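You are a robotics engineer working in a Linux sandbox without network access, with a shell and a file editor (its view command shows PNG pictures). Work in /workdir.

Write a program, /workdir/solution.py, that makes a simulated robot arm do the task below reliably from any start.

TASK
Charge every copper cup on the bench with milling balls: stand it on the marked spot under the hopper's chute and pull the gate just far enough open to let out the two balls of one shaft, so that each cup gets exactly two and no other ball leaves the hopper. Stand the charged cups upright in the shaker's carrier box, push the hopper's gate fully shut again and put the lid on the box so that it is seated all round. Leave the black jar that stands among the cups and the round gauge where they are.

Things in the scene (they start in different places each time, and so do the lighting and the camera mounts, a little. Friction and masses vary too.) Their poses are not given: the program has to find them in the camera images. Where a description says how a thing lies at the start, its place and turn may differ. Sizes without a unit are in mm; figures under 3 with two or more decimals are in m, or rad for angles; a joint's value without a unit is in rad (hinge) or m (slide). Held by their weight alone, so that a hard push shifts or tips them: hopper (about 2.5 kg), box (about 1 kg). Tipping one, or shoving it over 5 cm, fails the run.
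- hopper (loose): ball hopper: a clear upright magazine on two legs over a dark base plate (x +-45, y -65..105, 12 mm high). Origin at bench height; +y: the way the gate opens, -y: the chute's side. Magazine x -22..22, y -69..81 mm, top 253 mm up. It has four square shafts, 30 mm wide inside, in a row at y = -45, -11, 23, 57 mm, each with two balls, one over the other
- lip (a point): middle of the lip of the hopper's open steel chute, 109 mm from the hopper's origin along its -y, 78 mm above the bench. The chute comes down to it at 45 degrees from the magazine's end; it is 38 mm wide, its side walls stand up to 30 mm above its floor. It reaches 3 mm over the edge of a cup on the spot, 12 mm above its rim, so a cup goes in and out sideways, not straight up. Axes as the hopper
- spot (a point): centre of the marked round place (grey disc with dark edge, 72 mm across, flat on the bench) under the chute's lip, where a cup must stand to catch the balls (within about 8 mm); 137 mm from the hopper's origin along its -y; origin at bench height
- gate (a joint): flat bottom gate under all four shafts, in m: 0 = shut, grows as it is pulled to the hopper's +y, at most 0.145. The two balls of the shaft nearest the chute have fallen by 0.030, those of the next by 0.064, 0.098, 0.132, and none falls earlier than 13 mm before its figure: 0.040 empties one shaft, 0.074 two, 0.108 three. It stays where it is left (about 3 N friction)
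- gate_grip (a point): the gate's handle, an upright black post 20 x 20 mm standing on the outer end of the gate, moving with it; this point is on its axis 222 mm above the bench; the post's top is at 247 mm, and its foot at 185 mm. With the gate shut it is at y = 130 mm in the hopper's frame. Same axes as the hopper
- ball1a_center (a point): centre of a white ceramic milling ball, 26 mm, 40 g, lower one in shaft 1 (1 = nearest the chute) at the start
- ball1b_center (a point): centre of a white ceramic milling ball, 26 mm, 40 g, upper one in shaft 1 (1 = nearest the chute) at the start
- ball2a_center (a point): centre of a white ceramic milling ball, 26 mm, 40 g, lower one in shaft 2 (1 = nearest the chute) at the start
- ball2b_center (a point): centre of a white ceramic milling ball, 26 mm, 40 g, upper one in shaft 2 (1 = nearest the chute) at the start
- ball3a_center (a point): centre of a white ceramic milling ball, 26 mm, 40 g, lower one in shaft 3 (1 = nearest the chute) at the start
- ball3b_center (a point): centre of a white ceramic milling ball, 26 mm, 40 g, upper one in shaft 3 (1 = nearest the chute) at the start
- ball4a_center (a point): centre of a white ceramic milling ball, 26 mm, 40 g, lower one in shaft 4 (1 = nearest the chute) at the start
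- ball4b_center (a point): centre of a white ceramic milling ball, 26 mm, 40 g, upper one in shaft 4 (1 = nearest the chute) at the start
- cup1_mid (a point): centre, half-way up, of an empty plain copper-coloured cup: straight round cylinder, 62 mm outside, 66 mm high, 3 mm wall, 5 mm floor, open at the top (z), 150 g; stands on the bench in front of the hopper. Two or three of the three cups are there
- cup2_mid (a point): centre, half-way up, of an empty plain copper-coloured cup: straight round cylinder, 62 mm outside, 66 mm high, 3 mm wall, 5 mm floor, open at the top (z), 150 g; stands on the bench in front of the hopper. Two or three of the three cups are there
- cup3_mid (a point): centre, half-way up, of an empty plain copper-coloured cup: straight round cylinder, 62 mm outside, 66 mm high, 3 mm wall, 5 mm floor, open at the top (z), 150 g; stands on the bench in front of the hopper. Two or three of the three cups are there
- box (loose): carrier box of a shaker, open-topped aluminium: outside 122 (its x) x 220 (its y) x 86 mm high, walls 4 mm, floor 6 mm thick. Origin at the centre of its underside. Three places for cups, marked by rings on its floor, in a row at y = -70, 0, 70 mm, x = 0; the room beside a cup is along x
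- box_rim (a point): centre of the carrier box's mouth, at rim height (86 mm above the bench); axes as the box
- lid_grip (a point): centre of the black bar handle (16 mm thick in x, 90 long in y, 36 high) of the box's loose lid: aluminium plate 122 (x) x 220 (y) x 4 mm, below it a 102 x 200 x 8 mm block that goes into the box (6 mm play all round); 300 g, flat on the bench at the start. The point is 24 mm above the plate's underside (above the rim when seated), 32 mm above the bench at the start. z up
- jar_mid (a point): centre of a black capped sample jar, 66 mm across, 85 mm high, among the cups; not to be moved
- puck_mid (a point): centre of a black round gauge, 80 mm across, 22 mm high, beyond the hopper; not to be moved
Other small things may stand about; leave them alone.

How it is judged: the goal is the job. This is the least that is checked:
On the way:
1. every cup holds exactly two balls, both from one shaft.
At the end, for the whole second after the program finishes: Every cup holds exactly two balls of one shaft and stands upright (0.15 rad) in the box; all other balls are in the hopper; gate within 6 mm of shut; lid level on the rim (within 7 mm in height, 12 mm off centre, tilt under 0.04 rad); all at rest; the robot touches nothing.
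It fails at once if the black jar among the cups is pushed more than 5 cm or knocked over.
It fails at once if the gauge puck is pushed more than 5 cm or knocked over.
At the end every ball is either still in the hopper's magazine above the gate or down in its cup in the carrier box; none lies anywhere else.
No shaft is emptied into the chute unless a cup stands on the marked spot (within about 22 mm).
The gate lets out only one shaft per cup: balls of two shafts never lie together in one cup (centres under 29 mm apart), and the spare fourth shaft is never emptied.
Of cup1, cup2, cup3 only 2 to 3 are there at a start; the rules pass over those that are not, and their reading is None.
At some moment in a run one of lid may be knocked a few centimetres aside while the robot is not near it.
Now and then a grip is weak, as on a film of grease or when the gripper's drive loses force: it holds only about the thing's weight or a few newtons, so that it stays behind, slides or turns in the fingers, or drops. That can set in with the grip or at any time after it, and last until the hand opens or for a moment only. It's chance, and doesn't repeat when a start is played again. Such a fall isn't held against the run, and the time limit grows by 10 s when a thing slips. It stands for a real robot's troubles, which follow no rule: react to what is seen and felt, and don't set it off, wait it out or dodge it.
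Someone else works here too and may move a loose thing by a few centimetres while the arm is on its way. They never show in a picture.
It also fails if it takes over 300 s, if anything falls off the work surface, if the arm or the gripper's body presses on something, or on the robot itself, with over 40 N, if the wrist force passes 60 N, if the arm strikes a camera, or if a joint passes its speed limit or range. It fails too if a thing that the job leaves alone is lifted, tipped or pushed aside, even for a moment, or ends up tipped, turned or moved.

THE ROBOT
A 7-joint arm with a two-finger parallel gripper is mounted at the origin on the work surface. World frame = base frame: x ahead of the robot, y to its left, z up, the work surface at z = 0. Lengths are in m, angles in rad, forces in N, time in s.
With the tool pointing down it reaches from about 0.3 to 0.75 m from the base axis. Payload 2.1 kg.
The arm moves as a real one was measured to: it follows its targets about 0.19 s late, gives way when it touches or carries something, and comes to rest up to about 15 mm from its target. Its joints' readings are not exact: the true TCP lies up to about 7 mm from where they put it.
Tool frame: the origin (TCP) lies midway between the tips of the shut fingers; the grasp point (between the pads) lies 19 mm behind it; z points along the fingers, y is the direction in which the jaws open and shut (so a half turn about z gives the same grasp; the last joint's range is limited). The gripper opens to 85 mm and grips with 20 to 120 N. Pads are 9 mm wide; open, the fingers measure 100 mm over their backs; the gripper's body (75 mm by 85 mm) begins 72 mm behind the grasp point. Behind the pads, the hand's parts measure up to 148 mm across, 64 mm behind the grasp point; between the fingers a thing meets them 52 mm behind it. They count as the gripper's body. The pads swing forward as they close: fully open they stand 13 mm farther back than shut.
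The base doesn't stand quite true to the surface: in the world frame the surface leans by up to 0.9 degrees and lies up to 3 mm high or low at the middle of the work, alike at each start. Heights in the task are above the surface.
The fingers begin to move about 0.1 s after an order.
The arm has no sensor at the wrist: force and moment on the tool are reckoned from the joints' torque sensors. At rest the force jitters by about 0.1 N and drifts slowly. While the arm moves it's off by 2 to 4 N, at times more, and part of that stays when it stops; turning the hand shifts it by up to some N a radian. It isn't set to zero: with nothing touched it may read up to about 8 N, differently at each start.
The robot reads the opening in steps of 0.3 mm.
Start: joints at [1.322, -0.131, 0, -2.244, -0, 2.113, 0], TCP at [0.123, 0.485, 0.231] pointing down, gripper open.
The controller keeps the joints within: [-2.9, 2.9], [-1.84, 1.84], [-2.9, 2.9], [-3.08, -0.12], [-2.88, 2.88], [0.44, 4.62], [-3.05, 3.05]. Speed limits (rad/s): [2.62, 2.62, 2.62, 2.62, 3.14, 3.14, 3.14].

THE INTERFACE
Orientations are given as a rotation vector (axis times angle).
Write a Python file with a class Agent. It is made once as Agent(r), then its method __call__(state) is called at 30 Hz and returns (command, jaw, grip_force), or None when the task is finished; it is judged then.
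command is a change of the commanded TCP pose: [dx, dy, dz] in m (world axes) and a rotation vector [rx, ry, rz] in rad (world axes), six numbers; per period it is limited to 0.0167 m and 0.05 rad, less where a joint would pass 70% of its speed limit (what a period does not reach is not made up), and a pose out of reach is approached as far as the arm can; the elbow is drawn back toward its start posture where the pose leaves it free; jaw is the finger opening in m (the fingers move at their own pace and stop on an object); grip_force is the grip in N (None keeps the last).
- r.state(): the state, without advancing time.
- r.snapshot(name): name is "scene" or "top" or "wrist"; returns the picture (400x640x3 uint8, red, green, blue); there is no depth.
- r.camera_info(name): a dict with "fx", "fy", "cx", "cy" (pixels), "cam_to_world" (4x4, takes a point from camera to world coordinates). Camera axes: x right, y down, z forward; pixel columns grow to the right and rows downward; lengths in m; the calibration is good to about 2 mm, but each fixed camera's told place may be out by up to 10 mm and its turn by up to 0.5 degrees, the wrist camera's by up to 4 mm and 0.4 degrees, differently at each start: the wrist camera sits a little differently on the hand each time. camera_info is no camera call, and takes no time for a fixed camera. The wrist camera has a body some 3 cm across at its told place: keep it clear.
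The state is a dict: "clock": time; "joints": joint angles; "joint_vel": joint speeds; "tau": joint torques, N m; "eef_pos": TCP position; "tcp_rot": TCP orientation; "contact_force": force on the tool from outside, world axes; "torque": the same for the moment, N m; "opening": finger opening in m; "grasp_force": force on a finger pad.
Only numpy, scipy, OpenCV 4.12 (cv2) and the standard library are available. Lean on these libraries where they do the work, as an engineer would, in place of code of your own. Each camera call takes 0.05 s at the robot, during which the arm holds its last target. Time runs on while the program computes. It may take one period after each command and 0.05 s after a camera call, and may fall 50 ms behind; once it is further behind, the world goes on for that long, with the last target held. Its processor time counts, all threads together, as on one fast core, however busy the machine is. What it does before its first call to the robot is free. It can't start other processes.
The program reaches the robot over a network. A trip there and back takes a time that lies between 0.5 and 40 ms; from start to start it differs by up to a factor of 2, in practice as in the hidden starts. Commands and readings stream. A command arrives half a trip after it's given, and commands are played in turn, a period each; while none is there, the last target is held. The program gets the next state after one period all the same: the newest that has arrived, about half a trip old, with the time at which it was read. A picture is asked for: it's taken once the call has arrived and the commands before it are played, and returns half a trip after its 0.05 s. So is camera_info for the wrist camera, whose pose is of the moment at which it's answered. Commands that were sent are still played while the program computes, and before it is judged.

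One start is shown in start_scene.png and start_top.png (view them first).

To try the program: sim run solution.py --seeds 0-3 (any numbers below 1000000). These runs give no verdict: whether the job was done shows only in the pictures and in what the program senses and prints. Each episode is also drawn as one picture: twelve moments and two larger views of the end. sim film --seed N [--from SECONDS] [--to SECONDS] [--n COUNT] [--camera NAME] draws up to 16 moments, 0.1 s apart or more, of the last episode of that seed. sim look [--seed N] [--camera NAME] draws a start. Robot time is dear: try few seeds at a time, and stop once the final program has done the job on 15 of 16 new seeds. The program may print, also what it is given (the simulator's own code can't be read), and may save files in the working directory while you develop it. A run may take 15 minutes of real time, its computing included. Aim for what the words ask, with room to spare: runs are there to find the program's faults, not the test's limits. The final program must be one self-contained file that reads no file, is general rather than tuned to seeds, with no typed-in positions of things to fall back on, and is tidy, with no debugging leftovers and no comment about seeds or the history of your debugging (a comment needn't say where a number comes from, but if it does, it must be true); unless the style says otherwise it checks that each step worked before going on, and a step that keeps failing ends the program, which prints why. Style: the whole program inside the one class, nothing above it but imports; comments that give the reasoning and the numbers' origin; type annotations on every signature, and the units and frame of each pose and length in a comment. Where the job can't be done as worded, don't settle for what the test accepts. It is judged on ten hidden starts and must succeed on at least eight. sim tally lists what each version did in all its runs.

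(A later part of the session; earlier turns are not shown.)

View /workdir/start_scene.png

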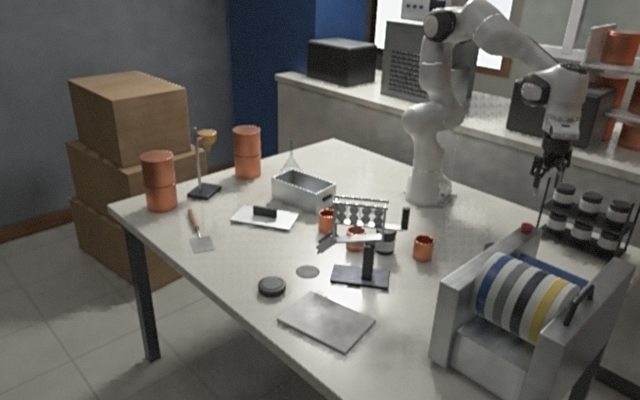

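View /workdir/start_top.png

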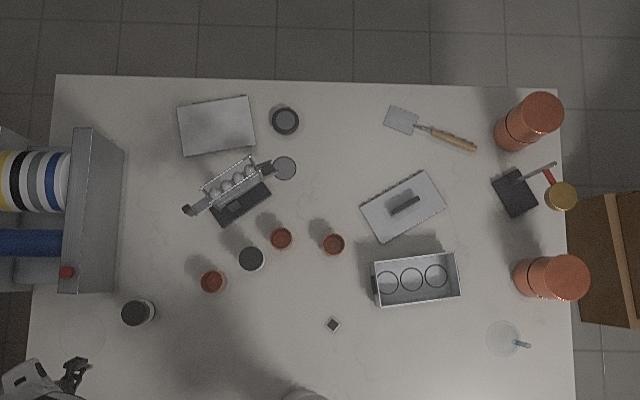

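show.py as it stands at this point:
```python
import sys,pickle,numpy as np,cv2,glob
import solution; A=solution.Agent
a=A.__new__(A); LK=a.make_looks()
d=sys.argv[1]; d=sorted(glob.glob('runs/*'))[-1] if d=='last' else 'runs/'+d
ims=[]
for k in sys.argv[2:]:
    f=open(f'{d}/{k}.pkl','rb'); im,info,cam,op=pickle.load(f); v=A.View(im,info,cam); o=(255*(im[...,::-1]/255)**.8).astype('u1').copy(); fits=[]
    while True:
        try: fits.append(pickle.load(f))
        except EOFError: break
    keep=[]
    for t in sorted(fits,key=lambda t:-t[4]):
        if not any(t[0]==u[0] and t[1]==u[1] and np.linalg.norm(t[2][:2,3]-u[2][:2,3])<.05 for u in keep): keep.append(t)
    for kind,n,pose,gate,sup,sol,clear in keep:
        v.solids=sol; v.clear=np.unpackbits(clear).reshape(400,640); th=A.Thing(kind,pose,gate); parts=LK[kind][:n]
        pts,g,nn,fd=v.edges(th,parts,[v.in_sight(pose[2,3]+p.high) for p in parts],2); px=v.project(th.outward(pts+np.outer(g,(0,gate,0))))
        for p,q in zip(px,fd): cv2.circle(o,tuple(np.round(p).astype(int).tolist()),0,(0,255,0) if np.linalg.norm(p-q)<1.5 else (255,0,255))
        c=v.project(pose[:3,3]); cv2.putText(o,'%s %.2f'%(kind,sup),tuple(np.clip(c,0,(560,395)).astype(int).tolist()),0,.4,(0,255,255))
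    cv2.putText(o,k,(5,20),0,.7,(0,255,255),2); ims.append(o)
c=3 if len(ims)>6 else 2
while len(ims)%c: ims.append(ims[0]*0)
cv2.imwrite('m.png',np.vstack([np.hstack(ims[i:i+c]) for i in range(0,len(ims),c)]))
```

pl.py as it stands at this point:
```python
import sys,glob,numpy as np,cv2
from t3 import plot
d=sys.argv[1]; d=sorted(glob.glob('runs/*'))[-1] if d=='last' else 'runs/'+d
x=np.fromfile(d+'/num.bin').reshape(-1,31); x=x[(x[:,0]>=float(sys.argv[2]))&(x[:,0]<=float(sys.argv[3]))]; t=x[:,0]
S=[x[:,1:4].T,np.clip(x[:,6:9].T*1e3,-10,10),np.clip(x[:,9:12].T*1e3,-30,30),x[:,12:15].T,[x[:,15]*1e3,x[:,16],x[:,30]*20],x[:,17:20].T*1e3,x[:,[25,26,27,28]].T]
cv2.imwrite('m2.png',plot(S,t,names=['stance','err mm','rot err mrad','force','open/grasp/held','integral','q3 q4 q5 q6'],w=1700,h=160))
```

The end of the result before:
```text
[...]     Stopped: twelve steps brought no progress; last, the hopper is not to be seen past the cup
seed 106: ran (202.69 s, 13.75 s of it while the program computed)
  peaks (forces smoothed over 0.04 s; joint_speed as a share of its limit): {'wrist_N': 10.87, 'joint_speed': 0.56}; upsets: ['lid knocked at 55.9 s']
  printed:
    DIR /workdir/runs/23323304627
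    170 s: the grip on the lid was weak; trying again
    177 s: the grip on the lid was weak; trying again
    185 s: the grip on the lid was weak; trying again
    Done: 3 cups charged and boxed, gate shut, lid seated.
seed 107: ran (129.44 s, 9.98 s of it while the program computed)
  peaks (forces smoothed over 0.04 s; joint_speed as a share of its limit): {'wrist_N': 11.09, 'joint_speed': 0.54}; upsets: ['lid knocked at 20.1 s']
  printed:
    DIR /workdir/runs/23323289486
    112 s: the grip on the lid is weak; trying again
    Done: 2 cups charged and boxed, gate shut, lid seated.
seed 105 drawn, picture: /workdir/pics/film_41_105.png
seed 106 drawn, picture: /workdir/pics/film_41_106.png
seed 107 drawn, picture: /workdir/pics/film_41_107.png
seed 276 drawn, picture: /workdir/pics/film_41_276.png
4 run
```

```bash
cd /workdir && grep -h -B7 "MISHAP the grip on the lid was" runs/23323319634/log.txt runs/23323304627/log.txt | grep "hold\|closed\|MISH\|touch" | cut -c1-120; awk '$1>27 && $1<99' runs/23323294220/log.txt | grep "hopper\|STEP\|MISH\|VIEW" | cut -c1-140 | tail -32; python3 show.py 23323304627 $(grep -B1 "  hold" runs/23323304627/log.txt | awk '/VIEW/ && $1>165 && $1<184{print $3}' | head -4); cp m.png a.png;  python3 show.py 23323294220 $(awk '/VIEW/ && $1>85 && $1<98{print $3}' runs/23323294220/log.txt | head -4)
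```

View /workdir/a.png

View /workdir/m.png

```text
12.5 closed 0.014196 46.214096857002005
12.6   hold [ -2.4  -0.4 -13.8] sup 0.68 tilt [ 0.004 -0.016]
13.7   hold [-1.3 -1.5 -6. ] sup 0.68 tilt [ 0.019 -0.14 ]
16.0 touch -7.6 xyerr [0.1 0.2]
17.2 MISHAP the grip on the lid was weak
78.5 closed 0.014196 47.01807455062408
78.6   hold [ -4.   -0.4 -13.1] sup 0.66 tilt [0.007 0.028]
79.7   hold [ -4.6  -0.1 -14.9] sup 0.60 tilt [0.007 0.006]
81.5 touch 2.2 xyerr [ 0.5 -0.2]
82.7 MISHAP the grip on the lid was weak
166.3 closed 0.013923000000000001 47.700791358947754
166.4   hold [  3.2  -0.5 -12.4] sup 0.82 tilt [0.018 0.023]
167.7   hold [  1.   -0.3 -14.5] sup 0.81 tilt [-0.002 -0.005]
169.1 touch 3.1 xyerr [ 0.4 -0.2]
170.3 MISHAP the grip on the lid was weak
173.3 closed 0.013923000000000001 47.41331398487091
173.4   hold [  3.6  -0.5 -13. ] sup 0.73 tilt [0.021 0.026]
174.5   hold [  1.9  -0.3 -15.7] sup 0.95 tilt [-0.011 -0.01 ]
176.2 touch 3.4 xyerr [ 0.6 -0.2]
177.3 MISHAP the grip on the lid was weak
180.2 closed 0.013923000000000001 47.8325092792511
180.4   hold [  4.7  -0.5 -11.8] sup 0.76 tilt [0.021 0.026]
181.6   hold [  1.9  -0.2 -14.2] sup 0.92 tilt [-0.01  -0.011]
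183.3 touch 3.4 xyerr [ 0.5 -0.5]
184.5 MISHAP the grip on the lid was weak
63.4 VIEW 22 [ 0.333 -0.388  0.146  1.594  0.44 ]
70.6 VIEW 23 [ 0.347 -0.389  0.103  1.599  0.44 ]
70.6 VIEW 24 [ 0.347 -0.389  0.103  1.599  0.44 ]
70.6 STEP fetch
77.9 VIEW 25 [0.534 0.241 0.09  1.331 0.26 ]
79.0 VIEW 26 [0.532 0.251 0.106 1.331 0.26 ]
81.7 VIEW 27 [0.527 0.232 0.035 1.331 0.26 ]
82.6 VIEW 28 [0.527 0.232 0.055 1.331 0.26 ]
86.6 VIEW 29 [ 0.662 -0.129  0.087 -1.025  0.26 ]
86.6   find 29 hopper False [523.4  33.1   7.9] d [0. 0. 0.] yaw 16.3 g 44.2 [0.0, 0.0]
86.6 MISHAP the hopper is not to be seen where it was
88.8 VIEW 30 [ 0.575 -0.154  0.152 -1.025  0.26 ]
88.8   find 30 hopper False [523.4  33.1   7.9] d [0. 0. 0.] yaw 16.3 g 44.2 [0.0, 0.0]
88.8 MISHAP the hopper is not to be seen where it was
90.3 VIEW 31 [ 0.489 -0.179  0.152 -1.025  0.26 ]
90.3   find 31 hopper False [523.4  33.1   7.9] d [0. 0. 0.] yaw 16.3 g 44.2 [0.0, 0.0]
90.3 MISHAP the hopper is not to be seen where it was
92.0 VIEW 32 [ 0.662 -0.129  0.152 -1.025  0.26 ]
92.0   find 32 hopper False [523.4  33.1   7.9] d [0. 0. 0.] yaw 16.3 g 44.2 [0.0, 0.0]
92.0 MISHAP the hopper is not to be seen where it was
94.2 VIEW 33 [ 0.575 -0.154  0.242 -1.025  0.26 ]
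94.2   find 33 hopper False [523.4  33.1   7.9] d [0. 0. 0.] yaw 16.3 g 44.2 [0.0, 0.0]
94.2 MISHAP the hopper is not to be seen where it was
95.8 VIEW 34 [ 0.489 -0.179  0.242 -1.025  0.26 ]
95.8   find 34 hopper False [523.4  33.1   7.9] d [0. 0. 0.] yaw 16.3 g 44.2 [0.0, 0.0]
95.8 MISHAP the hopper is not to be seen where it was
97.6 VIEW 35 [ 0.662 -0.129  0.242 -1.025  0.26 ]
97.6   find 35 hopper False [523.4  33.1   7.9] d [0. 0. 0.] yaw 16.3 g 44.2 [0.0, 0.0]
97.6 MISHAP the hopper is not to be seen where it was
97.6 MISHAP the hopper is not to be seen past the cup
97.6 VIEW 36 [ 0.662 -0.129  0.242 -1.025  0.26 ]
97.6 STEP fetch
```

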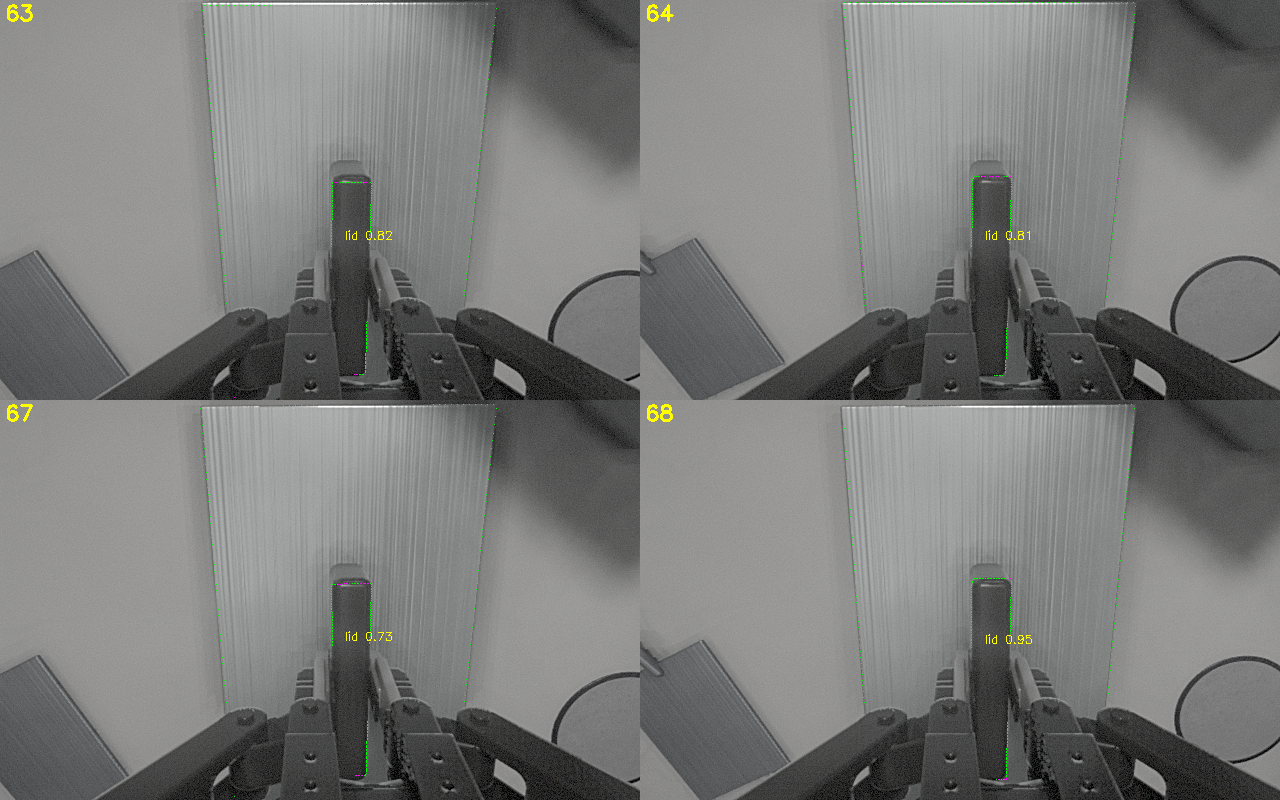

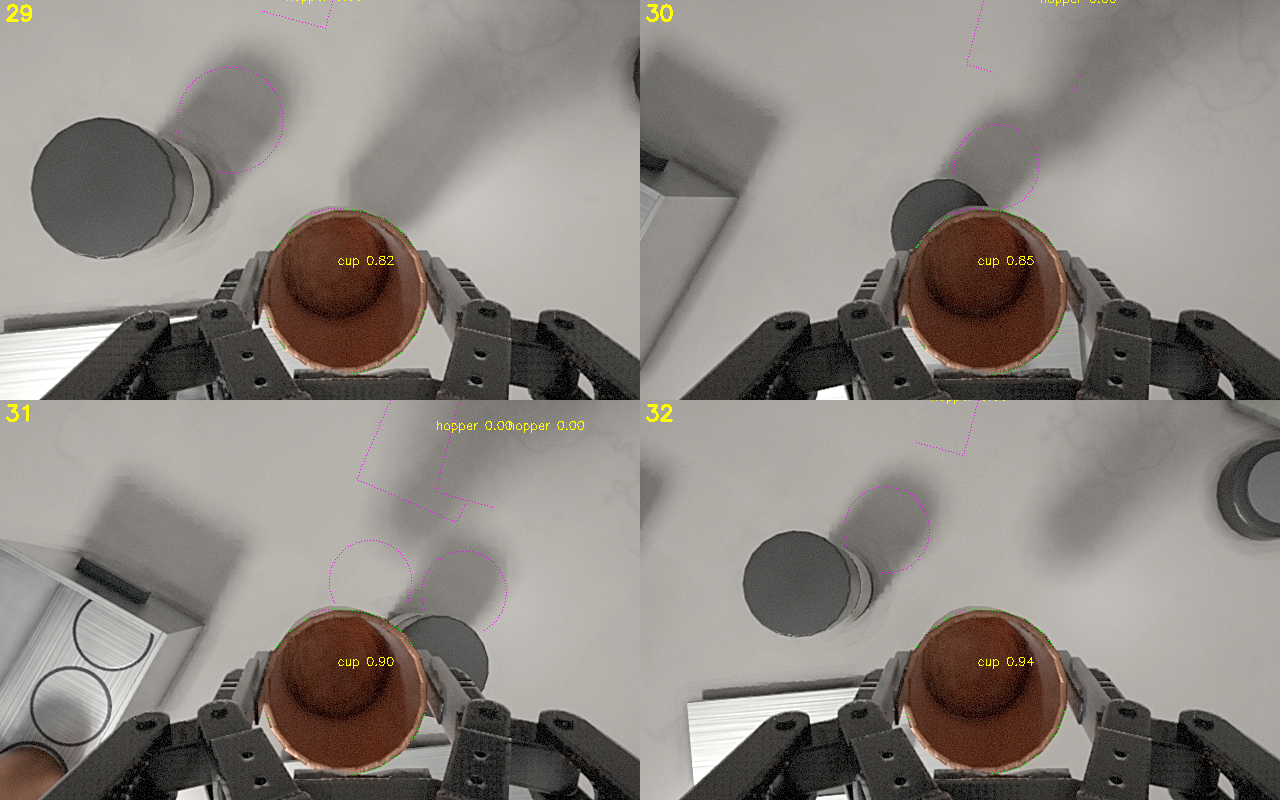

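```bash
cd /workdir && awk '$1>29 && $1<64' runs/23323294220/log.txt | grep -v "lid True" | cut -c1-170; python3 pl.py 23323294220 33 62
```

View /workdir/pics/film_41_276.png

View /workdir/m2.png

```text
31.1 close [0.483 0.153 0.22  0.283 0.   ] [-0.   0.4 -1.1]
31.6 closed 0.019110000000000002 22.57580816745758
31.6 VIEW 12 [0.483 0.153 0.22  0.283 0.   ]
31.6   find 12 cup False [556.5 -90.   -4.3] d [0. 0. 0.] yaw 16.2 g 0.0 [0.12, 0.31]
34.2 VIEW 13 [0.471 0.194 0.288 0.283 0.   ]
34.2   find 13 hopper True [518.   22.9   6.5] d [-2.  -3.3  2.3] yaw 16.1 g 44.2 sup 0.83 tilt 0.009
34.2   gate 44.2 [0.0, 0.0, 0.08, 0.0, 0.61, 0.66, 0.02, 0.12, 0.32, 0.19, 0.21]
34.2 VIEW 14 [0.471 0.194 0.288 0.283 0.   ]
34.2   find 14 cup False [557.6 -93.7  -4.3] d [0. 0. 0.] yaw 16.2 g 0.0 [0.08, 0.16]
34.2   find 14 cup False [327.3 315.5  -0.9] d [0. 0. 0.] yaw 0.0 g 0.0 [0.0, 0.34]
34.2   find 14 cup False [524.1 200.8  -0.6] d [0. 0. 0.] yaw -0.0 g 0.0 [0.0, 0.0]
34.2 STEP stow
34.2 MISHAP there is no room to grasp the cup
34.2 STEP seek
37.5 VIEW 15 [ 0.558 -0.094  0.34   0.283  0.   ]
37.5   find 15 cup True [ 559.  -100.1   -4.3] d [ 1.4 -6.4  0. ] yaw 16.2 g 0.0 sup 0.47 tilt 0.000
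37.5 VIEW 16 [ 0.558 -0.094  0.34   0.283  0.   ]
37.5   find 16 cup False [ 559.  -100.1   -4.3] d [0. 0. 0.] yaw 16.2 g 0.0 [0.0, 0.0]
37.5   find 16 cup True [319.6 307.9  -0. ] d [-7.8 -7.6  0.9] yaw 0.0 g 0.0 sup 0.85 tilt 0.000
37.5   find 16 cup False [524.1 200.8  -0.6] d [0. 0. 0.] yaw -0.0 g 0.0 [0.0, 0.14]
37.5 STEP stow
42.1 VIEW 17 [ 0.559 -0.115  0.101  1.591 -0.26 ]
42.1   find 17 cup True [559.1 -90.7  -3.2] d [0.2 9.4 1.1] yaw 16.2 g 0.0 sup 0.77 tilt 0.000
42.1   find 17 hopper False [517.7  22.8   6.6] d [0. 0. 0.] yaw 16.1 g 44.2 [0.2, 0.07]
42.1   find 17 jar True [ 553.4 -156.1   -0.9] d [ 0.8  1.7 -1.3] yaw -0.0 g 0.0 sup 0.48 tilt 0.000
44.0 VIEW 18 [ 0.567 -0.103  0.102  2.114 -0.26 ]
44.0   find 18 cup True [557.3 -93.   -4. ] d [-1.9 -2.3 -0.9] yaw 16.2 g 0.0 sup 0.68 tilt 0.000
44.0   find 18 hopper True [521.8  30.8  -2.6] d [ 4.1  8.  -9.2] yaw 16.2 g 44.2 sup 1.00 tilt 0.005
44.0   find 18 jar True [ 552.4 -158.5   -1. ] d [-1.1 -2.4 -0.1] yaw -0.0 g 0.0 sup 0.51 tilt 0.000
52.0 VIEW 19 [ 0.558 -0.114  0.099 -1.55   0.44 ]
52.0   find 19 cup True [560.3 -93.3  -4.2] d [ 3.1 -0.3 -0.2] yaw 16.2 g 0.0 sup 1.00 tilt 0.000
52.0   find 19 hopper True [523.4  33.1   7.9] d [ 1.6  2.3 10.6] yaw 16.3 g 44.2 sup 0.94 tilt 0.002
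52.0   find 19 jar True [ 554.6 -157.    -0.4] d [2.2 1.5 0.6] yaw -0.0 g 0.0 sup 0.76 tilt 0.000
52.0   balls 2
53.7 close [ 0.56  -0.082  0.031 -1.55   0.44 ] [-0.7 -0.   1.4]
54.2 closed 0.059514000000000004 49.8224111268064
54.3 VIEW 20 [ 0.56  -0.082  0.031 -1.55   0.44 ]
54.3   hold [ -1.1   0.3 -20. ] sup 0.48 tilt [-0.001 -0.001]
56.4 VIEW 21 [ 0.56  -0.082  0.051 -1.55   0.44 ]
56.4   hold [ -1.    0.3 -19.6] sup 0.57 tilt [ 0.002 -0.003]
63.4 VIEW 22 [ 0.333 -0.388  0.146  1.594  0.44 ]
63.4   hold [ -1.8   0.3 -20. ] sup 1.00 tilt [ 0.006 -0.001]
63.4   find 22 box True [ 345.8 -343.2   -2.8] d [13.3  9.4 -0.6] yaw 1.6 g 0.0 sup 0.88 tilt 0.003
```

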